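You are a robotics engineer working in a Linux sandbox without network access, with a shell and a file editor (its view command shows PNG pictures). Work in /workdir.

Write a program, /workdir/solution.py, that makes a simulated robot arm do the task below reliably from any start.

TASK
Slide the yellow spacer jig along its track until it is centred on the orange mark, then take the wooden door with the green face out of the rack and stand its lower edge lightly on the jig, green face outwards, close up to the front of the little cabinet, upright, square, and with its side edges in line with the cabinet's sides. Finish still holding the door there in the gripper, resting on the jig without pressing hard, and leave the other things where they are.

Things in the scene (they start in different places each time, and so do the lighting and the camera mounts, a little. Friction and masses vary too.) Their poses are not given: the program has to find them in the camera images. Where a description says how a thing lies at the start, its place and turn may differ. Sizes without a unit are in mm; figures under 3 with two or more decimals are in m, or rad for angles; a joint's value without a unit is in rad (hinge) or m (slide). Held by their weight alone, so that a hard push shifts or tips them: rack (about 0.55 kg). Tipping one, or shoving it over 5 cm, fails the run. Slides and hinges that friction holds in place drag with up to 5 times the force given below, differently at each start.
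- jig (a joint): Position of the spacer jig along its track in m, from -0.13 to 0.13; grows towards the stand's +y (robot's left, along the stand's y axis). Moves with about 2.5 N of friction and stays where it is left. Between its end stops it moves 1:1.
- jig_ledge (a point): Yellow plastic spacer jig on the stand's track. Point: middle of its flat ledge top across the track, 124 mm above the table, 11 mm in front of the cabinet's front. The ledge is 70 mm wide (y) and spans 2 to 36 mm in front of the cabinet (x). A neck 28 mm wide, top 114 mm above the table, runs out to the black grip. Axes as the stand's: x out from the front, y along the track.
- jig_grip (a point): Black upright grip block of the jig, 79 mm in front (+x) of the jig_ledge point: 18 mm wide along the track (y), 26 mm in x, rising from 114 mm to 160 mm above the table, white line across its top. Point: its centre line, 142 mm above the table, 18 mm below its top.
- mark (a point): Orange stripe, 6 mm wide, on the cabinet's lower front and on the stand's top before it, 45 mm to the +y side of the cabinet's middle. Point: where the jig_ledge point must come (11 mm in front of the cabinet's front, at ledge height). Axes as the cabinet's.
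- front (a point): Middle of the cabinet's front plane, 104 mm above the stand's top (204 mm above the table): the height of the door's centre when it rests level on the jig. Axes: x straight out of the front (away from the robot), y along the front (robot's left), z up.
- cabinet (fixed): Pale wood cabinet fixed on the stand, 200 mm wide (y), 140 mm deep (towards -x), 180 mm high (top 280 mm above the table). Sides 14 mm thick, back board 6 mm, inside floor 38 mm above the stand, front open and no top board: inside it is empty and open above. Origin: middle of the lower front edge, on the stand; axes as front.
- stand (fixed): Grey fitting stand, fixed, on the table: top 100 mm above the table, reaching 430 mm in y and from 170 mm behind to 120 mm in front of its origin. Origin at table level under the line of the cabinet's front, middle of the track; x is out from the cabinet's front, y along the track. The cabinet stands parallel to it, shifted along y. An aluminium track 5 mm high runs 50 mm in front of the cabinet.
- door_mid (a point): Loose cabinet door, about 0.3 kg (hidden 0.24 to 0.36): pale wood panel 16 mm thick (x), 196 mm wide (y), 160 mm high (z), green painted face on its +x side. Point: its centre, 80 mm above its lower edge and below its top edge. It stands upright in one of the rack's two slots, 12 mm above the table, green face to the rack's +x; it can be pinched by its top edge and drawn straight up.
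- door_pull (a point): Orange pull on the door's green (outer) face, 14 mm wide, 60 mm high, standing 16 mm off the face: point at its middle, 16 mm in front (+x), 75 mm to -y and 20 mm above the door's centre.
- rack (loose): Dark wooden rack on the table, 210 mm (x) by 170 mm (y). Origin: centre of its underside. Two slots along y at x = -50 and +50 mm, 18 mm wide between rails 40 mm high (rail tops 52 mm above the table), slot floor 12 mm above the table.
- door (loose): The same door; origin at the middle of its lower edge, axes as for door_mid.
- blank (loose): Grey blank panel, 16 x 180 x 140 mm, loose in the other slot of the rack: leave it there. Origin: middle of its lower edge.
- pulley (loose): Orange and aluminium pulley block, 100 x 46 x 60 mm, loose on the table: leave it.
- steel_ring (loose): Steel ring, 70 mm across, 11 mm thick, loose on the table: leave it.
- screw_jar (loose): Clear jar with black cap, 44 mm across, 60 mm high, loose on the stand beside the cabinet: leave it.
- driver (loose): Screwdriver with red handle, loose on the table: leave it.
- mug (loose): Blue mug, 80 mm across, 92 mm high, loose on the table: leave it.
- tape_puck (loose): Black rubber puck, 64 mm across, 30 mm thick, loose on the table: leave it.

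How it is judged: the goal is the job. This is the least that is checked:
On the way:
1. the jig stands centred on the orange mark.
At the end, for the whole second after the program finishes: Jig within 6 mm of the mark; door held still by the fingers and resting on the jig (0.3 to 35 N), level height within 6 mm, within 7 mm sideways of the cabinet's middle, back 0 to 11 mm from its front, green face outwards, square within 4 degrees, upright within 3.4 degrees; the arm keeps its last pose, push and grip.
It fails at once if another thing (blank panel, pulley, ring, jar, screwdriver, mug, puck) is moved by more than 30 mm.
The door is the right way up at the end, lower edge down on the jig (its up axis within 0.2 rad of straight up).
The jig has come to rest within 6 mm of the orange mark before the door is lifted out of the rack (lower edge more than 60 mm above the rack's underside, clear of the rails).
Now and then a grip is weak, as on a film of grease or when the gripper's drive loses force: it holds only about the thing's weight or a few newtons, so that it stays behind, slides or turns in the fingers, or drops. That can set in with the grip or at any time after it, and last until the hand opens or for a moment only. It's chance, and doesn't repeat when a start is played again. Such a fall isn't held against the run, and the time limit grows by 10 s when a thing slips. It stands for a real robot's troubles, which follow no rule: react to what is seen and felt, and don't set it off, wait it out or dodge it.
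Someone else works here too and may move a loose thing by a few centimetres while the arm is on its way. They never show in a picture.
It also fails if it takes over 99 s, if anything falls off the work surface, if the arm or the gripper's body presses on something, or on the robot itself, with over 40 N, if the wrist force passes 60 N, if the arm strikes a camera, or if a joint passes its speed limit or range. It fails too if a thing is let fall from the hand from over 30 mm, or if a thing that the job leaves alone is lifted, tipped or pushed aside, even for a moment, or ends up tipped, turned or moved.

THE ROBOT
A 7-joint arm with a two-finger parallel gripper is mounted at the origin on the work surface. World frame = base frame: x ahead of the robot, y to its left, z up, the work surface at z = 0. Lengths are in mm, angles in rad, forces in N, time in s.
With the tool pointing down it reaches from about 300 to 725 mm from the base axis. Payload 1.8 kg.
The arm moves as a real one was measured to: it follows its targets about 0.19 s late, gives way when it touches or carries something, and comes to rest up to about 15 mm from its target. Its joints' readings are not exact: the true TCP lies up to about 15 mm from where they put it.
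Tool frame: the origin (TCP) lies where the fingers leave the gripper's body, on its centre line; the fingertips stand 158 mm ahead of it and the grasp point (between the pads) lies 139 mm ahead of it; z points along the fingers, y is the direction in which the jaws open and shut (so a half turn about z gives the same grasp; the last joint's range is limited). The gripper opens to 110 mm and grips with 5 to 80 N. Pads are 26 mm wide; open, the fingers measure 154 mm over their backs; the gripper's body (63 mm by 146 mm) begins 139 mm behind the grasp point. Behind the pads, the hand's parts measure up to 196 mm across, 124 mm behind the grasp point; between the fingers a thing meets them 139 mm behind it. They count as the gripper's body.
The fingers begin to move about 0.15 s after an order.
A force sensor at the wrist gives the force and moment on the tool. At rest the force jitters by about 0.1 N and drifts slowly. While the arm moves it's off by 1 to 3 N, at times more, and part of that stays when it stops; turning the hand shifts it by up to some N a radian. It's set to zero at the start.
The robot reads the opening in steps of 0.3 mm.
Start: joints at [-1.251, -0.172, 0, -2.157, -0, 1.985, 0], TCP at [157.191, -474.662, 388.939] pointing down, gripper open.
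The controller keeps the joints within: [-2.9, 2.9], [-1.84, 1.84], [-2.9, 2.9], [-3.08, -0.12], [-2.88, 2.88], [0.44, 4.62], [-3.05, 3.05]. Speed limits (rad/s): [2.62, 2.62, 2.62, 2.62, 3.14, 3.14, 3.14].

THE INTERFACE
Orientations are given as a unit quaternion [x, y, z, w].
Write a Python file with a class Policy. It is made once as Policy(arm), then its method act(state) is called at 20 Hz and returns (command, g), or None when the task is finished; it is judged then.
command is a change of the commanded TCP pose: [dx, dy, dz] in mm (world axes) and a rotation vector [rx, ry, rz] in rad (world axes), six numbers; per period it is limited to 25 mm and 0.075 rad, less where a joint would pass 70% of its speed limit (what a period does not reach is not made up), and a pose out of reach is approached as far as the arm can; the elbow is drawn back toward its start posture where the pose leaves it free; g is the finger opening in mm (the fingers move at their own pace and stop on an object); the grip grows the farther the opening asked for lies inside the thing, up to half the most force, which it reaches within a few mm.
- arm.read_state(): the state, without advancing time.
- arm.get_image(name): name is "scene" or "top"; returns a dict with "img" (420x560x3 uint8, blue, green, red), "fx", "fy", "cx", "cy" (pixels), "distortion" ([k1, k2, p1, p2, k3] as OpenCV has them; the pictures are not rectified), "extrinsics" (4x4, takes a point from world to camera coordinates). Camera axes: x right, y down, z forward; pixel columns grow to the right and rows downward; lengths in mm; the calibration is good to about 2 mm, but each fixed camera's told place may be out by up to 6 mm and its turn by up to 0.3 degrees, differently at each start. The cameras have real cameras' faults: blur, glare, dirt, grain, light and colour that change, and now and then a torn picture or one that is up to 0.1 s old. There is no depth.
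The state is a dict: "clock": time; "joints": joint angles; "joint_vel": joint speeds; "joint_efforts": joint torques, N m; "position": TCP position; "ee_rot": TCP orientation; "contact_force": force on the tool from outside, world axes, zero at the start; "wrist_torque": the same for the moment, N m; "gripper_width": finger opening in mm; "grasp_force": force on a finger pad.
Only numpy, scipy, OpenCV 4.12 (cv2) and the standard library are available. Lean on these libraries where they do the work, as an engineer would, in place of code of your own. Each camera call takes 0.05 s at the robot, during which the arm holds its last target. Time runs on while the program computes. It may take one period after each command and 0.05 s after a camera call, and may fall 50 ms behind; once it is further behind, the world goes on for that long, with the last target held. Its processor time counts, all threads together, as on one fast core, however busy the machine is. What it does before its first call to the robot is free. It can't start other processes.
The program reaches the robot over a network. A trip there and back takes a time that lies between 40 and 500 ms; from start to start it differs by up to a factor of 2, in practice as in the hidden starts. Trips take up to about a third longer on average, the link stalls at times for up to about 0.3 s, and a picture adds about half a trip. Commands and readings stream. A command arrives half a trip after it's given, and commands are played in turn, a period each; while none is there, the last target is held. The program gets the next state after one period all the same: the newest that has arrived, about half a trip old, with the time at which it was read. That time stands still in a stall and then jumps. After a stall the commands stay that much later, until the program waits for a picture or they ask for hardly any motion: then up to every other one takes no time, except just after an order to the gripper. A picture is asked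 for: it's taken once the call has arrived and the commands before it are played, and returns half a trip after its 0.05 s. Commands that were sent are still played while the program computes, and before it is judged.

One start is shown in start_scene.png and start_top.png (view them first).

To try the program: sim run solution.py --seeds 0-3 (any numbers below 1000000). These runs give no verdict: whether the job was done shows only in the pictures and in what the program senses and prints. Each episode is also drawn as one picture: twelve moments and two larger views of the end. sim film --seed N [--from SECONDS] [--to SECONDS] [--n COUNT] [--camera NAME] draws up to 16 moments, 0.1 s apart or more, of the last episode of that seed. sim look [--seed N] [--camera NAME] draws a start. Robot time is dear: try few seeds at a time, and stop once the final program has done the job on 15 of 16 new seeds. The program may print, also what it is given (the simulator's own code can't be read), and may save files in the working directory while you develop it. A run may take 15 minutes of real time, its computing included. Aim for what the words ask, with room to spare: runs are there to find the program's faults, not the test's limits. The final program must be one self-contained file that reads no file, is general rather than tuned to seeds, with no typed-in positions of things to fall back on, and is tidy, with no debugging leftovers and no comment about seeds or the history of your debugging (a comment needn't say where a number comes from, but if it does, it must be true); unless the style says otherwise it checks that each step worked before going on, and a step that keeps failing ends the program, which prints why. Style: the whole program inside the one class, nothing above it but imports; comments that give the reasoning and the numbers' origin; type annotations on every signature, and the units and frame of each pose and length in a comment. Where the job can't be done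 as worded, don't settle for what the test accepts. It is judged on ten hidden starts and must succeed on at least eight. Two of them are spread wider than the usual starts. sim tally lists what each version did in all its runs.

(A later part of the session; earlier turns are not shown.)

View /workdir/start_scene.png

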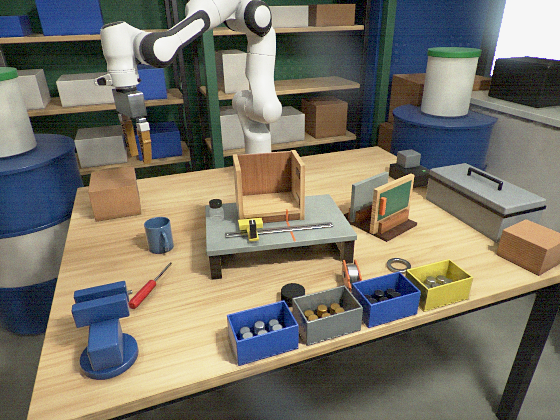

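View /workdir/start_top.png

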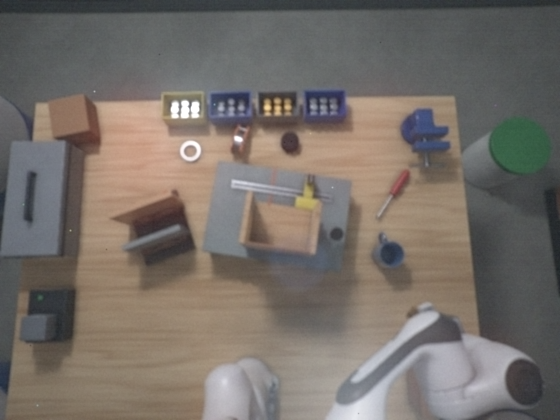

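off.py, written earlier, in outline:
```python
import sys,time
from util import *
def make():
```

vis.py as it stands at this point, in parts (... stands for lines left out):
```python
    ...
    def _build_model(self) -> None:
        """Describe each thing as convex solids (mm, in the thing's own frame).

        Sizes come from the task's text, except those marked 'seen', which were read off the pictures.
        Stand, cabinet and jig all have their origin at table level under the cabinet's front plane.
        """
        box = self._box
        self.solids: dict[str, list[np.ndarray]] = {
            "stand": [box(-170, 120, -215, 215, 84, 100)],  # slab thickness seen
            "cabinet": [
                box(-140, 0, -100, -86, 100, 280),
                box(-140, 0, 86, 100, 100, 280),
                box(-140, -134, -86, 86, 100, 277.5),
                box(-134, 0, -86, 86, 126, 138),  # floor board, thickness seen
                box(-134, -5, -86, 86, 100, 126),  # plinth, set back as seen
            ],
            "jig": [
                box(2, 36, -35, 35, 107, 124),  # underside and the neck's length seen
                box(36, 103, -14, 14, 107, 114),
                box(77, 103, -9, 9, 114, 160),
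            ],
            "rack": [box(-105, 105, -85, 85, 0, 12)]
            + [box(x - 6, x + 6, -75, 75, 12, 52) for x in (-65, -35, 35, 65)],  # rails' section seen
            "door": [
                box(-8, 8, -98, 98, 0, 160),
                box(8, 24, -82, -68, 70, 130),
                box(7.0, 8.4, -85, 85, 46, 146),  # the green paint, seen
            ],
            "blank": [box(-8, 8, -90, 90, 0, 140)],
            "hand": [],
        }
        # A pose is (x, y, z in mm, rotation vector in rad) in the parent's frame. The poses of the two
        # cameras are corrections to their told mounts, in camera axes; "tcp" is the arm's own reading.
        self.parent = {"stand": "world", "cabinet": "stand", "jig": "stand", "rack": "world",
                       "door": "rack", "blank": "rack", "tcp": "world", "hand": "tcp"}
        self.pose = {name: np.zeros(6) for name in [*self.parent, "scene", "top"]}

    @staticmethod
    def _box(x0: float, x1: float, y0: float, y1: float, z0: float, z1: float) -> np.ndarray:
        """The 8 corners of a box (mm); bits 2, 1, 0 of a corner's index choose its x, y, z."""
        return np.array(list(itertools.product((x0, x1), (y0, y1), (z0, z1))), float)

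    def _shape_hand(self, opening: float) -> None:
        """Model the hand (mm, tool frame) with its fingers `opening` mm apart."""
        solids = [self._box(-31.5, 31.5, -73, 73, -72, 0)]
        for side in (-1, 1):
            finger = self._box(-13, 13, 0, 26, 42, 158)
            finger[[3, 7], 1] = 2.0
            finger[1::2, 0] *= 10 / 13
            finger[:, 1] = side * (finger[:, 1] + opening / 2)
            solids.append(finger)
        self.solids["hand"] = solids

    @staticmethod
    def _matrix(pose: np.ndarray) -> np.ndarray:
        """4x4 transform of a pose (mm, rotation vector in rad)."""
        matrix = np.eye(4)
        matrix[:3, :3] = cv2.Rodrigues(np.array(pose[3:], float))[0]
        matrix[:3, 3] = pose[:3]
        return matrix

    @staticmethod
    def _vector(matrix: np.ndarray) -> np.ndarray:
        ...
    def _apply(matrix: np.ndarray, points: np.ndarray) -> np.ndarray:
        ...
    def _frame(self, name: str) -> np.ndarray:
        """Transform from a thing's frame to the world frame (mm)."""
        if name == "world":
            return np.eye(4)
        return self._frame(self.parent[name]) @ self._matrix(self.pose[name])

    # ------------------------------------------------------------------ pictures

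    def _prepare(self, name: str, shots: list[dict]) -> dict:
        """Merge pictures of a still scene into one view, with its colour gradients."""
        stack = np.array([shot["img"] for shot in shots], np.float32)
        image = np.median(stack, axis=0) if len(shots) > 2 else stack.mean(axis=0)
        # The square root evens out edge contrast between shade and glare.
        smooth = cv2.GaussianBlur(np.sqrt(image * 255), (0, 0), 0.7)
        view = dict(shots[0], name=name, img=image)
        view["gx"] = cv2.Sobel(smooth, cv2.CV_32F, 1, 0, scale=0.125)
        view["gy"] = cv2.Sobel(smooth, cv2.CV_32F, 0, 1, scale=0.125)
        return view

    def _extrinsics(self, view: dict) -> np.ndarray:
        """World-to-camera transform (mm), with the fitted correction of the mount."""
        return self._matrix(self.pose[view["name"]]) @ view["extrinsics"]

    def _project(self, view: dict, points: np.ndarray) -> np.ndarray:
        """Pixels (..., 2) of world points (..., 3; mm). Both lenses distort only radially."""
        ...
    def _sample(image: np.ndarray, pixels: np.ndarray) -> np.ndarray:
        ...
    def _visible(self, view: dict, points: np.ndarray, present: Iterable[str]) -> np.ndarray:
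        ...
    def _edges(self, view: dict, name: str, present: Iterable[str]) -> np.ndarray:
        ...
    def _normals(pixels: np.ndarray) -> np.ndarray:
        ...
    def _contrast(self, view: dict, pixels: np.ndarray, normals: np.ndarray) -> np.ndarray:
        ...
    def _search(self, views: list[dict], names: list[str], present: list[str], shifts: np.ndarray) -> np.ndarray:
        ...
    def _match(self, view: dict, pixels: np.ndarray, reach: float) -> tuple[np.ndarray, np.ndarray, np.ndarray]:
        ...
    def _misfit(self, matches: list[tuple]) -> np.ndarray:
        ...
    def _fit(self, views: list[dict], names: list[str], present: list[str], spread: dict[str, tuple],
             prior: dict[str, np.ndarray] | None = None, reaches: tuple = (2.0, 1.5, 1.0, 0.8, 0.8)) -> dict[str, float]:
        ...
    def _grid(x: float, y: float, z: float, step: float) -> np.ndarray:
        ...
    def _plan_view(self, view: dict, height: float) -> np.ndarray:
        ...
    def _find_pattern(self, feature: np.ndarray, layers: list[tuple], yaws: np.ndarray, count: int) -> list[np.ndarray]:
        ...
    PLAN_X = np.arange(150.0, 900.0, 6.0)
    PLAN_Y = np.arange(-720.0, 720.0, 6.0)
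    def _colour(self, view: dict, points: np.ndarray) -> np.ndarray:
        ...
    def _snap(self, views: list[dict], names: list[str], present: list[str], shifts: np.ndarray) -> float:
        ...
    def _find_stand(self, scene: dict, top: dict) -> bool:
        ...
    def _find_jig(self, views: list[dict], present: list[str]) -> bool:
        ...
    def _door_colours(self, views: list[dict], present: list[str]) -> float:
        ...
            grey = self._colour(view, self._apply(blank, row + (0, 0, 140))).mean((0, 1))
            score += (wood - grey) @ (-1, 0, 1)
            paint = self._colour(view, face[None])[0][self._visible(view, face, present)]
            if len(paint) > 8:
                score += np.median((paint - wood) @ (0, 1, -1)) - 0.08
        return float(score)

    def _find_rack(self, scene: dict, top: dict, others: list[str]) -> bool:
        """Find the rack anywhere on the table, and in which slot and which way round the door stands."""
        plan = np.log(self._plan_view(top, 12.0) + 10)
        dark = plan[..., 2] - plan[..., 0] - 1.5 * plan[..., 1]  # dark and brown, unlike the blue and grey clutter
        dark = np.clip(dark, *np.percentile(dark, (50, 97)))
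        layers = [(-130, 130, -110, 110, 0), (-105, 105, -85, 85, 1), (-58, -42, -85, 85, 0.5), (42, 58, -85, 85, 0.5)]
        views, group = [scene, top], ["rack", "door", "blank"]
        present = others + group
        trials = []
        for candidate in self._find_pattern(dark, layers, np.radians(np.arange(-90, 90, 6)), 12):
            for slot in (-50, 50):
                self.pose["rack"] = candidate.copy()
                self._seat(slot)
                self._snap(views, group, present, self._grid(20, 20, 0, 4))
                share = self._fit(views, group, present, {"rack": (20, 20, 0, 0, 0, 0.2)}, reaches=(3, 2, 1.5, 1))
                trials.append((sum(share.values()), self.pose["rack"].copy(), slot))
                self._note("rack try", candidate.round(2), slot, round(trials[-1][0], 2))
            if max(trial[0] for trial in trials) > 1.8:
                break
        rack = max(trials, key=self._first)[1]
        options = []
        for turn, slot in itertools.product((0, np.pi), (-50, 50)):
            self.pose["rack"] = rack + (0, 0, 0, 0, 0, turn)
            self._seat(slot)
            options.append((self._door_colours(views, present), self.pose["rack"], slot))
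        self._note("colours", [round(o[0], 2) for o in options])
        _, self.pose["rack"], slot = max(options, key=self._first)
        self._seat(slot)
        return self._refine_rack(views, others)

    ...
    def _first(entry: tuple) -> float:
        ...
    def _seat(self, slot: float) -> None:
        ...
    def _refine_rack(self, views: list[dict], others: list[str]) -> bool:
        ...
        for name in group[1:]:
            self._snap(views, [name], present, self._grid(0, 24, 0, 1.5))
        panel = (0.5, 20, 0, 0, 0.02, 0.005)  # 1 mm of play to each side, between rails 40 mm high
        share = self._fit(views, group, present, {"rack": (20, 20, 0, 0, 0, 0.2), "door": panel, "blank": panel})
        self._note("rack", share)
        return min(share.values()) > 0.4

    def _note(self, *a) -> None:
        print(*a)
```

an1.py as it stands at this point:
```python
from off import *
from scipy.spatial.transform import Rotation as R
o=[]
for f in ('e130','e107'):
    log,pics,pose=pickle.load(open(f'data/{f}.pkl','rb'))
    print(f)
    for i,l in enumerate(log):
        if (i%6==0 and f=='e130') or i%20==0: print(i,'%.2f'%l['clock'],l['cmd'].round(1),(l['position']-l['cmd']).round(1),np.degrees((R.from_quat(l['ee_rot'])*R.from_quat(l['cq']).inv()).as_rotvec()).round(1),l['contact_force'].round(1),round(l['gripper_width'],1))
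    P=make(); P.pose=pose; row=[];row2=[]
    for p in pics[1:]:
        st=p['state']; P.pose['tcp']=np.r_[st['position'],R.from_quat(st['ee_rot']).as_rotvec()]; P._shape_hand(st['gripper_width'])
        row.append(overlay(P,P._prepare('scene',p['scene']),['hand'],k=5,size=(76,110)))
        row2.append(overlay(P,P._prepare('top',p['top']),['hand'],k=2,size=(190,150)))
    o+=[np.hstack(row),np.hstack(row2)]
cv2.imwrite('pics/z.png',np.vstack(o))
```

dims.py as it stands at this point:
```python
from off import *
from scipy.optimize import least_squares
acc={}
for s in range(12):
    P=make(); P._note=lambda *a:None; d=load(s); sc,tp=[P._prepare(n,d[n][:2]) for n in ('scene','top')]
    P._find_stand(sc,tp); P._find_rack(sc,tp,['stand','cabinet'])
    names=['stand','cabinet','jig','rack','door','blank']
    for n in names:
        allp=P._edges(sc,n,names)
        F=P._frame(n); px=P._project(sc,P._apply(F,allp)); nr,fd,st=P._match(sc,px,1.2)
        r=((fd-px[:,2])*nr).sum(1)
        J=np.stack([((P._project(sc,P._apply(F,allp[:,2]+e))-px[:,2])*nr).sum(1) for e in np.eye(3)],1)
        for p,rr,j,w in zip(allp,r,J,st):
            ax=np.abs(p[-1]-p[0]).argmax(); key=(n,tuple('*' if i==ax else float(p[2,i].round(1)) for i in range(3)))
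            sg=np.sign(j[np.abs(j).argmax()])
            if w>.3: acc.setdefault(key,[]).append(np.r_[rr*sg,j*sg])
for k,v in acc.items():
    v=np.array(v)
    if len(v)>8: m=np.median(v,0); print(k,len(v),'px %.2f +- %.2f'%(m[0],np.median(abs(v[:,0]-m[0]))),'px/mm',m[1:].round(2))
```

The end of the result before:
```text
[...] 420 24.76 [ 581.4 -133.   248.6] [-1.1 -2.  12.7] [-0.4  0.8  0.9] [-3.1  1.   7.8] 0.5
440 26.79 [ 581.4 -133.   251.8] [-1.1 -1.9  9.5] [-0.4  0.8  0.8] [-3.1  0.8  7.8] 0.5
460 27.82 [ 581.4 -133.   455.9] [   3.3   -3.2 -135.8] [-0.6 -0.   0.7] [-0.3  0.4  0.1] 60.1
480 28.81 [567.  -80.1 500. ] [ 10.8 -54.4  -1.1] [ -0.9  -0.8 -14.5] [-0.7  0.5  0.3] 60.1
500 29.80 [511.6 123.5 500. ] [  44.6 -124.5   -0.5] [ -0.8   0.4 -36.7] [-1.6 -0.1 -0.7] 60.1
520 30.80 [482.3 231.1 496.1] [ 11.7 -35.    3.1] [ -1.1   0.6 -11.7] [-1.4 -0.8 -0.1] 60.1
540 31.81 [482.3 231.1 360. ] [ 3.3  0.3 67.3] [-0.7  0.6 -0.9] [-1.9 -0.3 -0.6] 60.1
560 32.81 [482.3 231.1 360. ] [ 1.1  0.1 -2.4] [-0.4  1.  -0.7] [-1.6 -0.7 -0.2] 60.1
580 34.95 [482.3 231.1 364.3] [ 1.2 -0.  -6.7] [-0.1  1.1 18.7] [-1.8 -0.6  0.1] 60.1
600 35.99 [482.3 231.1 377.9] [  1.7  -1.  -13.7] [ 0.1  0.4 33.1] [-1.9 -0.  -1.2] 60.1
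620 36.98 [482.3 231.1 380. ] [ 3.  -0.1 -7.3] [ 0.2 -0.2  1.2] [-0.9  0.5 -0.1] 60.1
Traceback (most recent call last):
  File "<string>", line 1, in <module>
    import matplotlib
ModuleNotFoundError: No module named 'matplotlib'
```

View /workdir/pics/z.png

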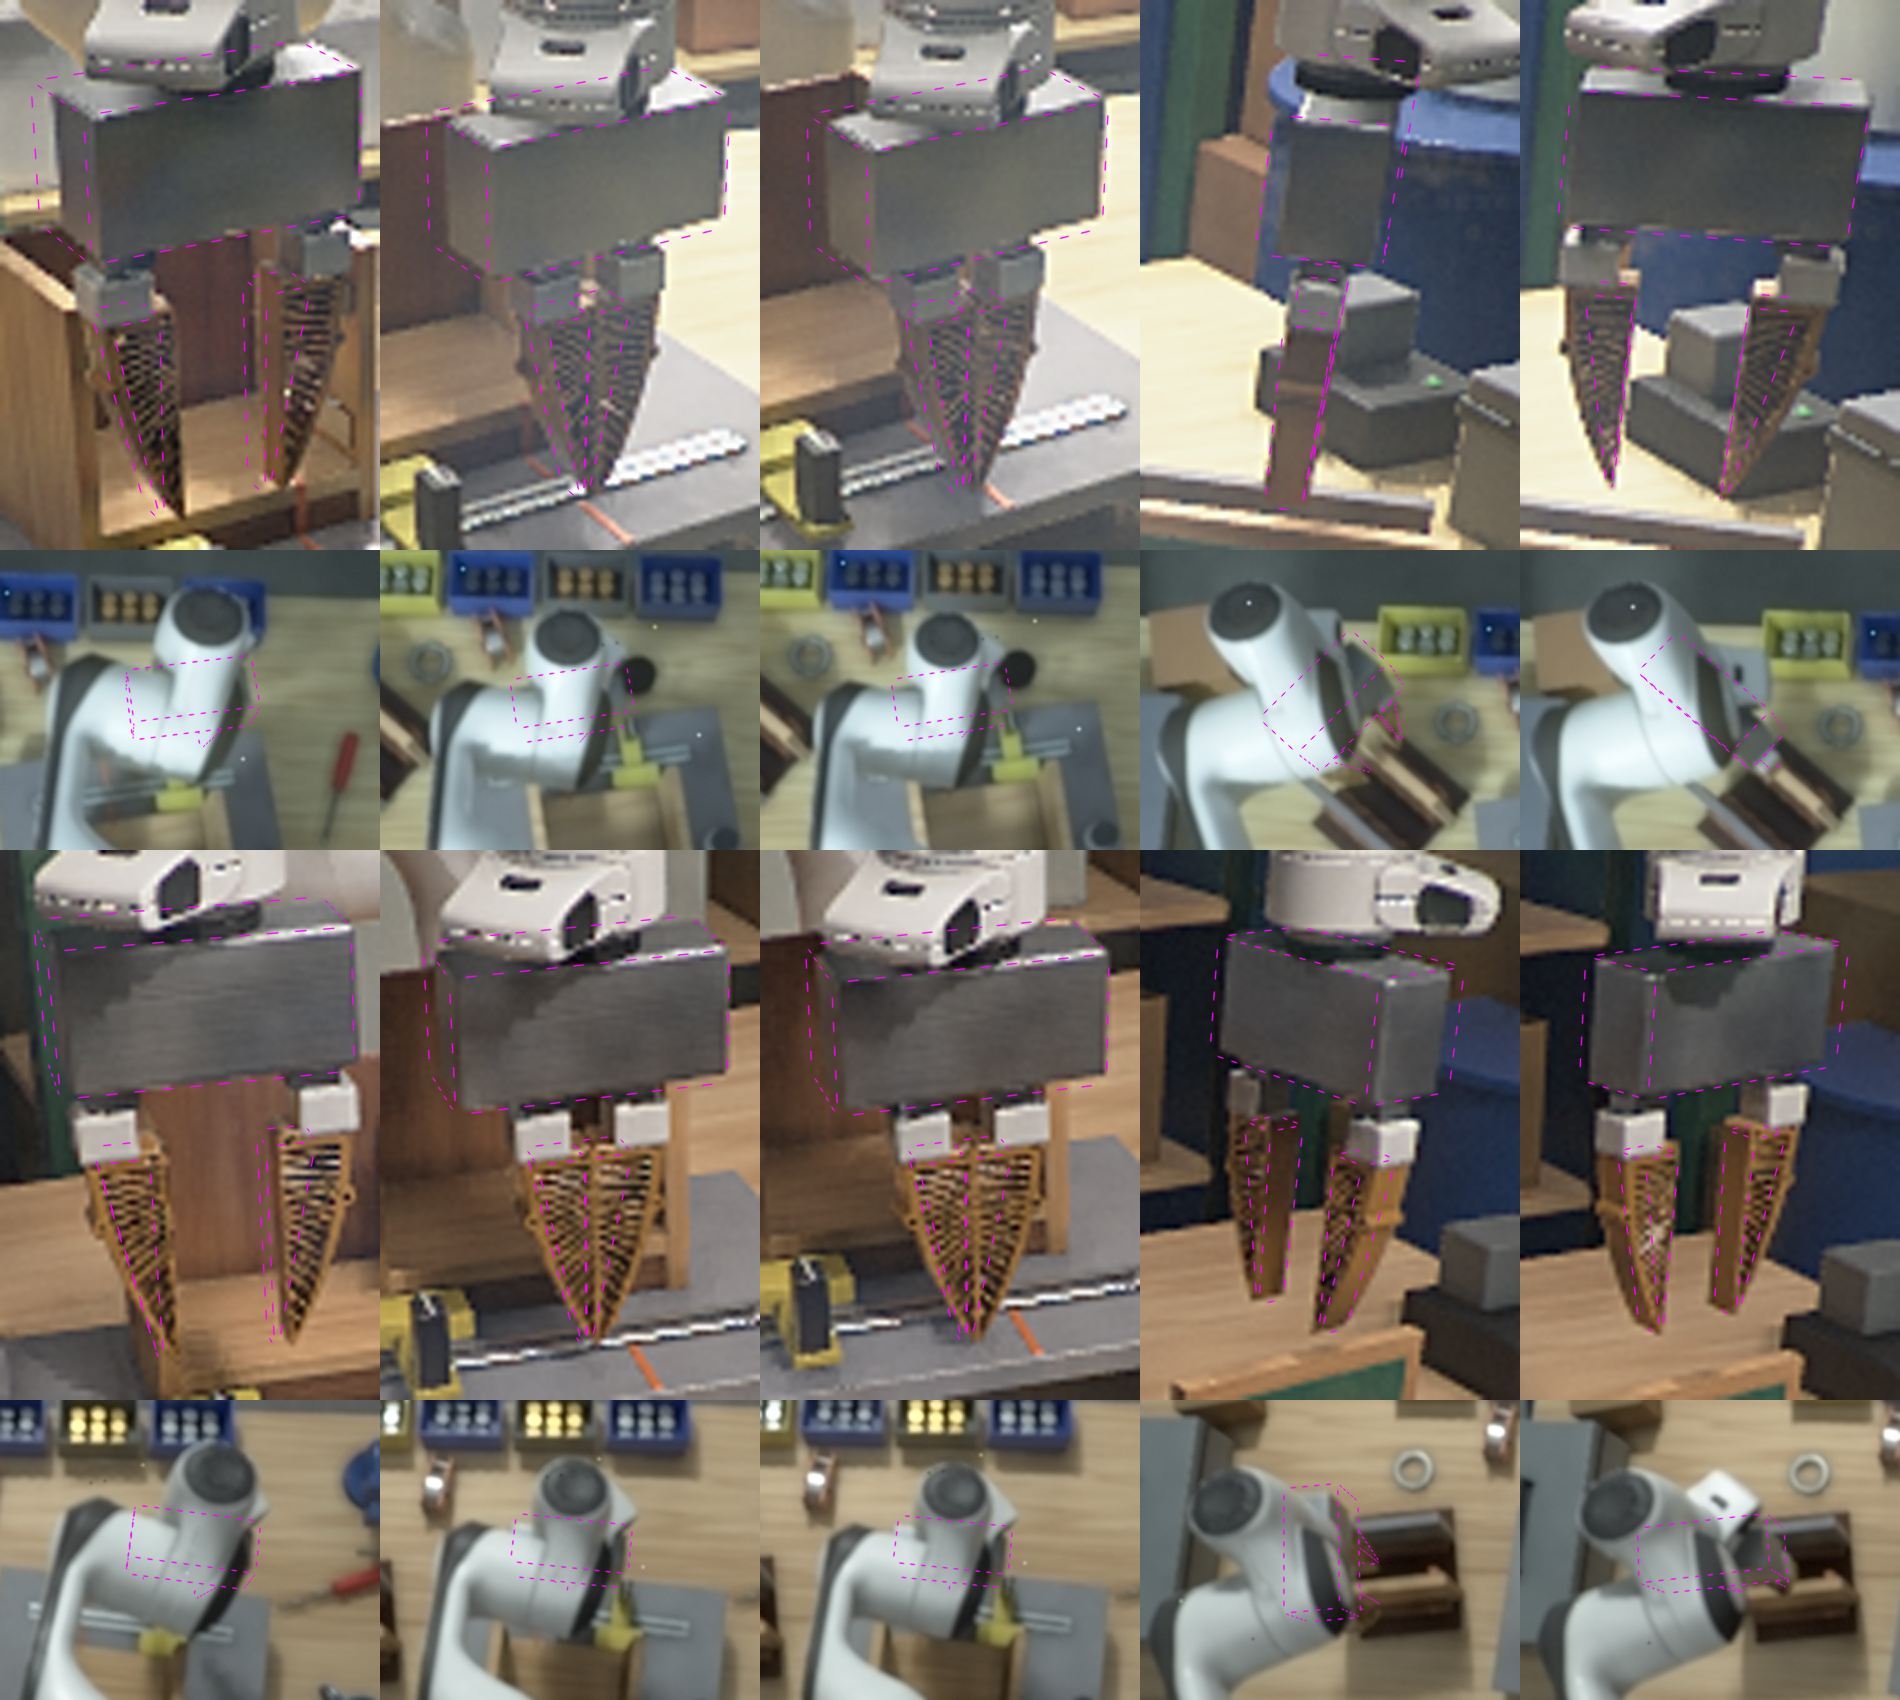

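```bash
cd /workdir; python3 - <<'E'
s=open('vis.py').read()
a=s.index("    def _shape_hand"); b=s.index("    @staticmethod\n    def _matrix")
s=s[:a]+'''    def _shape_hand(self, opening: float) -> None:
        """Model the hand as seen, its fingers `opening` mm apart (mm; tool axes, origin between the fingertips)."""
        solids = [self._box(-25, 25, -73, 73, -230, -158)]
        for side in (-1, 1):
            holder = self._box(-14, 14, 11, 43, -145, -121)
            upper = self._box(-13, 13, 0, 41, -121, -80)
            upper[[3, 7], 1] = 35
            lower = self._box(-13, 13, 0, 35, -80, 0)
            lower[[3, 7], 1] = 2
            for solid in (holder, upper, lower):
                solid[:, 1] = side * (solid[:, 1] + opening / 2)
                solids.append(solid)
        self.solids["hand"] = solids

'''+s[b:]
s=s.replace('"tcp": "world", "hand": "tcp"}','"reading": "world", "error": "reading", "hand": "error"}')
a=s.index("    def _prepare"); b=s.index("    def _extrinsics")
s=s[:a]+'''    @staticmethod
    def _prepare(name: str, shot: dict) -> dict:
        """A camera's picture as a view: its calibration, the image and the image's colour gradients."""
        image = shot["img"].astype(np.float32)
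        # The square root evens out edge contrast between shade and glare.
        smooth = cv2.GaussianBlur(np.sqrt(image * 255), (0, 0), 0.7)
        return dict(shot, name=name, img=image, gx=cv2.Sobel(smooth, cv2.CV_32F, 1, 0, scale=0.125),
                    gy=cv2.Sobel(smooth, cv2.CV_32F, 0, 1, scale=0.125))

'''+s[b:]
a=s.index("    def _find_rack"); b=s.index("    @staticmethod\n    def _first")
s=s[:a]+'''    def _rack_guesses(self, views: list[dict], place: np.ndarray, others: list[str]) -> list[tuple]:
        """For each yaw, (score, world pose) of the rack near `place` (mm, world) where its base shows darkest.

        The panels hide much of the base, so only what each camera would see of it is compared, with the
        table around it and with the panels' tops.
        """
        base = self._grid(96, 80, 0, 16) + (0, 0, 12)
        ring = self._grid(120, 100, 0, 20)
        ring = ring[(np.abs(ring[:, 0]) > 105) | (np.abs(ring[:, 1]) > 85)]
        tops = np.vstack([self._grid(0, 80, 0, 16) + (x, 0, z) for x, z in ((50, 162), (-50, 162))])
        shifts = self._grid(48, 48, 0, 6)
        lights = [np.log(cv2.GaussianBlur(view["img"][..., 1], (0, 0), 1.0) + 10) for view in views]
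        self._seat(50)
        guesses = []
        for yaw in np.radians(np.arange(-90, 90, 7.5)):
            self.pose["rack"] = np.array([place[0], place[1], 0, 0, 0, yaw])
            points = self._apply(self._frame("rack"), np.vstack([base, ring]))
            score = np.zeros(len(shifts))
            for view, light in zip(views, lights):
                seen = self._visible(view, points, [*others, "door", "blank"])
                is_base = np.arange(len(points))[seen] < len(base)
                if is_base.any() and not is_base.all():
                    values = self._sample(light, self._project(view, points[seen, None] + shifts))
                    score += values[~is_base].mean(0) - values[is_base].mean(0)
            guesses.append((score.max(), self.pose["rack"] + np.r_[shifts[score.argmax()], 0, 0, 0]))
        return guesses

    def _find_rack(self, scene: dict, top: dict, others: list[str]) -> bool:
        """Find the rack anywhere in reach, and in which slot and which way round the door stands."""
        views, group = [scene, top], ["rack", "door", "blank"]
        present = others + group
        blue, green, red = np.log(self._plan_view(top, 12.0) + 10).transpose(2, 0, 1)
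        dark = 0.5 * (red - blue) - green  # dark and brown, unlike the blue and grey clutter
        blob = cv2.blur(dark, (29, 29)) - cv2.blur(dark, (51, 51))
        plane = np.dstack([*np.meshgrid(self.PLAN_X, self.PLAN_Y, indexing="ij"), np.zeros(dark.shape)])
        local = self._apply(np.linalg.inv(self._frame("stand")), plane)
        blob[(np.abs(local[..., 0] + 25) < 190) & (np.abs(local[..., 1]) < 260)] = -np.inf  # it isn't on the stand
        blob[np.linalg.norm(plane, axis=2) > 820] = -np.inf
        trials = []
        for _ in range(4):
            place = plane.reshape(-1, 3)[blob.argmax()]
            blob[np.linalg.norm(plane - place, axis=2) < 130] = -np.inf
            guesses = sorted(self._rack_guesses(views, place, others), key=self._first, reverse=True)
            for (_, guess), slot in itertools.product(guesses[:2], (-50, 50)):
                self.pose["rack"] = guess.copy()
                self._seat(slot)
                self._snap(views, group, present, self._grid(16, 16, 0, 4))
                share = self._fit(views, group, present, {"rack": (20, 20, 0, 0, 0, 0.2)}, reaches=(3, 2, 1.5, 1))
                trials.append((sum(share.values()) / 3, self.pose["rack"].copy()))
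                self._note("rack try", place, guess.round(2), slot, round(trials[-1][0], 2))
            if max(trials, key=self._first)[0] > 0.55:  # wrong places reach about 0.4
                break
        rack = max(trials, key=self._first)[1]
        options = []
        for turn, slot in itertools.product((0, np.pi), (-50, 50)):
            self.pose["rack"] = rack + (0, 0, 0, 0, 0, turn)
            self._seat(slot)
            options.append((self._door_colours(views, present), self.pose["rack"], slot))
        self._note("colours", [round(o[0], 2) for o in options])
        _, self.pose["rack"], slot = max(options, key=self._first)
        self._seat(slot)
        return self._refine_rack(views, others)

'''+s[b:]
s=s.replace('''        tops = np.vstack([self._grid(0, 80, 0, 16) + (x, 0, z) for x, z in ((50, 162), (-50, 162))])\n''','').replace('''with the
        table around it and with the panels' tops.''','''with the
        table around it.''')
s=s.replace('''    def _note(''','''    def _read(self, state: dict) -> None:
        """Take in a state and pose the modelled hand by it."""
        self.state = state
        tool = Rotation.from_quat(state["ee_rot"])
        tip = state["position"] + tool.apply((0, 0, 158))
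        azimuth = Rotation.from_rotvec((0, 0, np.arctan2(tip[1], tip[0])))
        self.pose["reading"] = np.r_[tip, azimuth.as_rotvec()]
        self.pose["hand"] = np.r_[0, 0, 0, (azimuth.inv() * tool).as_rotvec()]

    def _note(''')
open('vis.py','w').write(s)
s=open('off.py').read().replace("d[n][:2]","d[n][0]");open('off.py','w').write(s)
E
python3 off.py "range(12)" 2 | grep -E "^(==|rack|col)" | sed 's/\(\.[0-9][0-9]\)[0-9]*/\1/g'
cat > an2.py <<'E'
from off import *
from scipy.spatial.transform import Rotation as R
o=[];acc={}
for f in ('e130','e107'):
    log,pics,pose=pickle.load(open(f'data/{f}.pkl','rb'))
    P=make(); P.pose.update(pose); row=[]
    for p in pics[1:]:
        P._read(p['state']); P._shape_hand(p['state']['gripper_width']); sc=P._prepare('scene',p['scene'][0])
        P.pose['error'][:]=0; P.pose['error'][2]=-3.5
        sup=P._snap([sc],['error'][:0]+['hand'],['hand'],np.zeros((1,3)))
        sh=P._grid(20,20,0,2); su=P._search([sc],['hand'],['hand'],sh@P._frame('reading')[:3,:3].T); P.pose['error'][:3]+=sh[su.argmax()]
        share=P._fit([sc],['hand'],['hand'],{'error':(8,8,.5,.008,.008,.008)})
        print(f,P.pose['error'][:3],np.degrees(P.pose['error'][3:]),share,su.max(),np.median(su))
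        row.append(overlay(P,sc,['hand'],k=6,size=(64,100)))
        n='hand';allp=P._edges(sc,n,[n])
        F=P._frame(n); px=P._project(sc,P._apply(F,allp)); nr,fd,st=P._match(sc,px,1.2)
        r=((fd-px[:,2])*nr).sum(1)
        J=np.stack([((P._project(sc,P._apply(F,allp[:,2]+e))-px[:,2])*nr).sum(1) for e in np.eye(3)],1)
        for q,rr,j,w in zip(allp,r,J,st):
            q=q.copy(); j=j*np.r_[np.sign(q[2,:2]),1]; q[:,:2]=abs(q[:,:2]); 
            if q[2,2]>-150: q[:,1]-=p['state']['gripper_width']/2
            ax=np.abs(q[-1]-q[0]).argmax(); key=tuple('*' if i==ax else float(q[2,i].round(0)) for i in range(3))
            k=np.abs(j).argmax(); sg=np.sign(j[k])
            if w>.3: acc.setdefault(key+(int(k),),[]).append(np.r_[rr*sg,j*sg])
    o+=[np.hstack(row)]
for k,v in sorted(acc.items(),key=str):
    v=np.array(v)
    if len(v)>6: m=np.median(v,0); print(k,len(v),'px %.2f +- %.2f'%(m[0],np.median(abs(v[:,0]-m[0]))),'px/mm',m[1:].round(2))
cv2.imwrite('pics/z.png',np.vstack(o))
for s in range(12):
    d=load(s)
    for n in d:
        a,b=[cv2.cvtColor(x['img'],cv2.COLOR_BGR2GRAY).astype('f4') for x in d[n][:2]]
        print(s,n,[np.round(cv2.phaseCorrelate(a[i:i+105],b[i:i+105])[0],1).tolist() for i in range(0,420,105)])
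E
python3 an2.py
```

View /workdir/pics/z.png

```text
rack try [600. 204.   0.] [570.   240.     0.     0.     0.    -0.79] -50 0.61
rack try [600. 204.   0.] [570.   240.     0.     0.     0.    -0.79] 50 0.46
rack try [600. 204.   0.] [564.   234.     0.     0.     0.    -0.65] -50 0.7
rack try [600. 204.   0.] [564.   234.     0.     0.     0.    -0.65] 50 0.59
colours [0.74, -0.46, -0.36, 0.65]
rack {'rack': 0.69, 'door': 0.66, 'blank': 0.8}
== 0 True True 0.23 0.44 
rack try [612. 252.   0.] [612.   258.     0.     0.     0.    -0.79] -50 0.45
rack try [612. 252.   0.] [612.   258.     0.     0.     0.    -0.79] 50 0.7
rack try [612. 252.   0.] [606.   258.     0.     0.     0.    -0.65] -50 0.47
rack try [612. 252.   0.] [606.   258.     0.     0.     0.    -0.65] 50 0.69
colours [-0.34, 0.66, 0.44, -0.07]
rack {'rack': 0.69, 'door': 0.83, 'blank': 0.64}
== 1 True True 0.18 0.44 
rack try [588. 312.   0.] [594. 312.   0.   0.   0.   0.] -50 0.45
rack try [588. 312.   0.] [594. 312.   0.   0.   0.   0.] 50 0.62
rack try [588. 312.   0.] [594.   312.     0.     0.     0.     0.13] -50 0.46
rack try [588. 312.   0.] [594.   312.     0.     0.     0.     0.13] 50 0.64
colours [-0.07, 0.52, 0.37, -0.2]
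rack {'rack': 0.72, 'door': 0.74, 'blank': 0.74}
== 2 True True 0.17 0.46 
rack try [486. 264.   0.] [516. 264.   0.   0.   0.   0.] -50 0.69
rack try [486. 264.   0.] [516. 264.   0.   0.   0.   0.] 50 0.5
rack try [486. 264.   0.] [516.   258.     0.     0.     0.     0.13] -50 0.64
rack try [486. 264.   0.] [516.   258.     0.     0.     0.     0.13] 50 0.34
colours [0.63, -0.35, -0.31, 0.29]
rack {'rack': 0.69, 'door': 0.80, 'blank': 0.83}
== 3 True True 0.17 0.44 
rack try [570. 240.   0.] [594.   252.     0.     0.     0.     0.52] -50 0.68
rack try [570. 240.   0.] [594.   252.     0.     0.     0.     0.52] 50 0.42
rack try [570. 240.   0.] [594.   252.     0.     0.     0.     0.39] -50 0.66
rack try [570. 240.   0.] [594.   252.     0.     0.     0.     0.39] 50 0.37
colours [0.92, -0.35, -0.35, 0.73]
rack {'rack': 0.60, 'door': 0.74, 'blank': 0.79}
== 4 True True 0.18 0.47 
rack try [564. 264.   0.] [594. 264.   0.   0.   0.   0.] -50 0.46
rack try [564. 264.   0.] [594. 264.   0.   0.   0.   0.] 50 0.71
rack try [564. 264.   0.] [588.   270.     0.     0.     0.    -0.13] -50 0.48
rack try [564. 264.   0.] [588.   270.     0.     0.     0.    -0.13] 50 0.65
colours [-0.27, 0.32, 0.21, -0.25]
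rack {'rack': 0.64, 'door': 0.88, 'blank': 0.76}
== 5 True True 0.18 0.44 
rack try [432. 300.   0.] [468. 294.   0.   0.   0.   0.] -50 0.5
rack try [432. 300.   0.] [468. 294.   0.   0.   0.   0.] 50 0.61
rack try [432. 300.   0.] [468.   294.     0.     0.     0.    -0.13] -50 0.44
rack try [432. 300.   0.] [468.   294.     0.     0.     0.    -0.13] 50 0.6
colours [-0.22, 0.66, 0.46, -0.27]
rack {'rack': 0.64, 'door': 0.84, 'blank': 0.57}
== 6 True True 0.17 0.44 
rack try [510. 234.   0.] [534.   234.     0.     0.     0.     0.26] -50 0.85
rack try [510. 234.   0.] [534.   234.     0.     0.     0.     0.26] 50 0.47
rack try [510. 234.   0.] [540.   234.     0.     0.     0.     0.13] -50 0.85
rack try [510. 234.   0.] [540.   234.     0.     0.     0.     0.13] 50 0.41
colours [1.31, -0.38, -0.35, 0.69]
rack {'rack': 0.74, 'door': 0.86, 'blank': 0.97}
== 7 True True 0.18 0.45 
rack try [366. 402.   0.] [390.   408.     0.     0.     0.     0.26] -50 0.72
rack try [366. 402.   0.] [390.   408.     0.     0.     0.     0.26] 50 0.52
rack try [366. 402.   0.] [396.   408.     0.     0.     0.     0.13] -50 0.71
rack try [366. 402.   0.] [396.   408.     0.     0.     0.     0.13] 50 0.51
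colours [1.29, -0.79, -0.72, 0.72]
rack {'rack': 0.70, 'door': 0.62, 'blank': 0.87}
== 8 True True 0.17 0.45 
rack try [498. 234.   0.] [480. 246.   0.   0.   0.   0.] -50 0.45
rack try [498. 234.   0.] [480. 246.   0.   0.   0.   0.] 50 0.59
rack try [498. 234.   0.] [486.   252.     0.     0.     0.    -0.13] -50 0.46
rack try [498. 234.   0.] [486.   252.     0.     0.     0.    -0.13] 50 0.59
colours [-0.67, 0.53, 0.33, -0.56]
rack {'rack': 0.62, 'door': 0.77, 'blank': 0.53}
== 9 True True 0.17 0.45 
rack try [528. 282.   0.] [540.   288.     0.     0.     0.    -0.39] -50 0.56
rack try [528. 282.   0.] [540.   288.     0.     0.     0.    -0.39] 50 0.7
rack try [528. 282.   0.] [546.   288.     0.     0.     0.    -0.52] -50 0.61
rack try [528. 282.   0.] [546.   288.     0.     0.     0.    -0.52] 50 0.72
colours [-0.43, 0.52, 0.37, -0.33]
rack {'rack': 0.82, 'door': 0.66, 'blank': 0.85}
== 10 True True 0.17 0.44 
rack try [264. 630.   0.] [216.   660.     0.     0.     0.    -1.31] -50 0.17
rack try [264. 630.   0.] [216.   660.     0.     0.     0.    -1.31] 50 0.17
rack try [264. 630.   0.] [216.   660.     0.     0.     0.    -1.18] -50 0.14
rack try [264. 630.   0.] [216.   660.     0.     0.     0.    -1.18] 50 0.15
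rack try [ 378. -462.    0.] [ 426.   -426.      0.      0.      0.      0.26] -50 0.33
rack try [ 378. -462.    0.] [ 426.   -426.      0.      0.      0.      0.26] 50 0.27
rack try [ 378. -462.    0.] [ 420.   -414.      0.      0.      0.      0.39] -50 0.26
rack try [ 378. -462.    0.] [ 420.   -414.      0.      0.      0.      0.39] 50 0.26
rack try [516. 210.   0.] [540.   210.     0.     0.     0.    -0.39] -50 0.58
rack try [516. 210.   0.] [540.   210.     0.     0.     0.    -0.39] 50 0.72
rack try [516. 210.   0.] [546.   210.     0.     0.     0.    -0.52] -50 0.57
rack try [516. 210.   0.] [546.   210.     0.     0.     0.    -0.52] 50 0.73
colours [-0.39, 0.92, 0.58, -0.2]
rack {'rack': 0.77, 'door': 0.88, 'blank': 0.62}
== 11 True True 0.17 1.08 
e130 [-6.925  8.744 -3.477] [0.383 0.07  0.008] {'hand': 0.7151898734177216} 0.4897807157492336 0.3162174707726587
e130 [-7.54   6.593 -3.513] [ 0.01  -0.028  0.063] {'hand': 0.6690647482014388} 0.4295840915158498 0.2694781461207987
e130 [-8.351  8.388 -3.539] [0.204 0.015 0.09 ] {'hand': 0.5899280575539568} 0.42707503613808173 0.26574687820544346
e130 [-4.746 10.175 -3.505] [-0.125  0.124  0.126] {'hand': 0.7373737373737373} 0.4458025390026616 0.24131331724279068
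e130 [-4.592  8.088 -3.415] [-0.153  0.164  0.031] {'hand': 0.7868852459016393} 0.5164592617847881 0.3025103084376601
e107 [-10.937   5.679  -3.471] [0.379 0.038 0.037] {'hand': 0.8} 0.5164610237910829 0.3263592160981277
e107 [-8.762  4.762 -3.514] [ 0.027 -0.052  0.058] {'hand': 0.7692307692307693} 0.5238867272863855 0.34619868885387073
e107 [-6.921  4.028 -3.514] [-0.036 -0.053  0.023] {'hand': 0.7394366197183099} 0.5290354339169784 0.3471090558549048
e107 [-9.498 12.189 -3.487] [-0.029  0.228  0.032] {'hand': 0.8050314465408805} 0.5860167689293435 0.3640099051613478
e107 [-7.551  8.757 -3.476] [-0.04   0.049  0.045] {'hand': 0.7914110429447853} 0.5860187553920628 0.38331891861429973
('*', 0.0, -121.0, 1) 8 px -0.13 +- 1.28 px/mm [ 0.    0.31 -0.  ]
('*', 0.0, -121.0, 2) 10 px -0.07 +- 0.44 px/mm [ 0.   -0.11  0.3 ]
('*', 11.0, -121.0, 2) 8 px 0.38 +- 0.84 px/mm [-0.   -0.11  0.3 ]
('*', 11.0, -145.0, 2) 12 px -0.35 +- 1.34 px/mm [-0.    0.11  0.32]
('*', 2.0, 0.0, 1) 10 px -0.92 +- 0.34 px/mm [0.   0.3  0.23]
('*', 35.0, -80.0, 1) 12 px 0.80 +- 0.24 px/mm [0.   0.32 0.16]
('*', 35.0, -80.0, 2) 16 px 0.38 +- 0.30 px/mm [-0.    0.14  0.3 ]
('*', 43.0, -121.0, 1) 7 px -0.70 +- 1.29 px/mm [-0.    0.33  0.18]
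('*', 43.0, -121.0, 2) 9 px 0.22 +- 0.22 px/mm [0.   0.13 0.31]
('*', 43.0, -145.0, 1) 8 px 0.21 +- 0.63 px/mm [-0.    0.31 -0.02]
('*', 43.0, -145.0, 2) 14 px 0.12 +- 0.43 px/mm [-0.    0.12  0.32]
('*', 73.0, -158.0, 1) 9 px -1.11 +- 0.56 px/mm [0.   0.34 0.17]
('*', 73.0, -158.0, 2) 18 px -0.29 +- 0.16 px/mm [0.   0.19 0.31]
('*', 73.0, -230.0, 1) 11 px 0.47 +- 0.32 px/mm [0.   0.33 0.2 ]
('*', 73.0, -230.0, 2) 41 px -0.16 +- 0.45 px/mm [ 0.   -0.08  0.33]
(13.0, '*', -80.0, 0) 8 px 0.22 +- 0.13 px/mm [0.37 0.   0.03]
(13.0, '*', -80.0, 2) 48 px 0.10 +- 1.07 px/mm [ 0.15 -0.    0.33]
(13.0, 0.0, '*', 0) 36 px -0.08 +- 0.38 px/mm [ 0.24 -0.01 -0.  ]
(13.0, 0.0, '*', 1) 164 px -0.02 +- 0.46 px/mm [-0.02  0.35 -0.  ]
(13.0, 11.0, '*', 1) 23 px 0.40 +- 0.22 px/mm [0.07 0.31 0.13]
(13.0, 16.0, '*', 1) 23 px 0.44 +- 0.23 px/mm [0.07 0.31 0.13]
(13.0, 21.0, '*', 1) 22 px 0.44 +- 0.38 px/mm [0.07 0.31 0.13]
(13.0, 26.0, '*', 1) 23 px 0.40 +- 0.47 px/mm [0.07 0.32 0.13]
(13.0, 31.0, '*', 1) 21 px 0.18 +- 0.31 px/mm [0.07 0.32 0.13]
(13.0, 36.0, '*', 1) 21 px 0.23 +- 0.54 px/mm [0.1  0.35 0.05]
(13.0, 38.0, '*', 1) 22 px -0.18 +- 0.47 px/mm [0.08 0.35 0.05]
(13.0, 40.0, '*', 1) 22 px -0.07 +- 0.53 px/mm [0.08 0.34 0.05]
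(13.0, 6.0, '*', 1) 23 px 0.04 +- 0.39 px/mm [0.07 0.31 0.13]
(14.0, '*', -121.0, 2) 35 px 0.48 +- 0.19 px/mm [0.15 0.   0.34]
(14.0, '*', -145.0, 2) 50 px 0.03 +- 0.51 px/mm [0.13 0.   0.34]
(14.0, 11.0, '*', 0) 8 px -0.49 +- 0.32 px/mm [ 0.25 -0.11  0.  ]
(14.0, 11.0, '*', 1) 47 px 0.60 +- 0.28 px/mm [-0.05  0.35 -0.  ]
(14.0, 43.0, '*', 0) 12 px -0.03 +- 0.11 px/mm [0.25 0.11 0.  ]
(14.0, 43.0, '*', 1) 41 px -0.51 +- 0.32 px/mm [ 0.08  0.36 -0.  ]
(25.0, '*', -158.0, 2) 86 px -0.45 +- 0.32 px/mm [0.14 0.   0.35]
(25.0, '*', -230.0, 2) 173 px -0.00 +- 0.66 px/mm [-0.07  0.    0.36]
(25.0, 73.0, '*', 0) 34 px -0.36 +- 0.13 px/mm [0.26 0.03 0.  ]
(25.0, 73.0, '*', 1) 97 px -0.35 +- 0.34 px/mm [ 0.09  0.37 -0.  ]
0 scene [[-0.0, -0.0], [-0.0, 0.0], [-0.0, -0.0], [-0.0, 0.0]]
0 top [[0.0, 0.0], [0.0, 0.0], [0.0, -0.0], [0.0, -0.0]]
1 scene [[-0.0, 0.0], [0.0, -0.0], [-0.0, 0.0], [0.0, -0.0]]
1 top [[0.0, 0.0], [0.0, -0.0], [0.0, -0.0], [0.0, -0.0]]
2 scene [[-0.0, 0.0], [0.0, 0.0], [-0.0, -0.0], [-0.0, 0.0]]
2 top [[-0.0, -0.0], [-0.0, -0.0], [0.0, -0.0], [-0.0, -0.0]]
3 scene [[-0.0, -0.0], [0.0, 0.0], [-0.0, -0.0], [0.0, -0.0]]
3 top [[0.0, -0.0], [-0.0, -0.0], [0.0, 0.0], [-0.0, 0.0]]
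4 scene [[0.0, -0.0], [0.0, -0.0], [0.0, 0.0], [-0.0, -0.0]]
4 top [[0.0, -0.0], [0.0, 0.0], [-0.0, 0.0], [0.0, -0.0]]
5 scene [[0.0, -0.0], [-0.0, -0.0], [-0.0, 0.0], [-0.1, 0.0]]
5 top [[-0.0, 0.0], [0.0, -0.0], [0.0, 0.0], [0.0, 0.0]]
6 scene [[-0.0, -0.0], [0.0, -0.0], [-0.0, 0.0], [0.0, -0.0]]
6 top [[0.0, 0.0], [0.0, 0.0], [-0.0, -0.0], [0.0, 0.0]]
7 scene [[0.0, -0.0], [-0.0, -0.0], [-0.0, -0.0], [-0.0, -0.0]]
7 top [[0.0, 0.0], [0.0, 0.0], [0.0, -0.0], [0.0, -0.0]]
8 scene [[-0.0, 0.0], [0.0, -0.0], [0.0, 0.0], [0.0, 0.0]]
8 top [[0.0, 0.0], [-0.0, 0.0], [0.0, -0.0], [0.0, -0.0]]
9 scene [[0.0, 0.0], [0.0, 0.0], [-0.0, -0.0], [0.0, -0.0]]
9 top [[0.0, -0.0], [0.0, 0.0], [0.0, 0.0], [0.0, -0.0]]
10 scene [[0.0, 0.0], [0.0, 0.0], [0.0, -0.0], [0.0, -0.0]]
10 top [[0.0, 0.0], [-0.0, 0.0], [0.0, 0.0], [-0.0, -0.0]]
11 scene [[-0.0, 0.0], [-0.0, -0.0], [-0.0, -0.0], [-0.0, -0.0]]
11 top [[0.0, 0.0], [0.0, 0.0], [-0.0, -0.0], [0.0, 0.0]]
```

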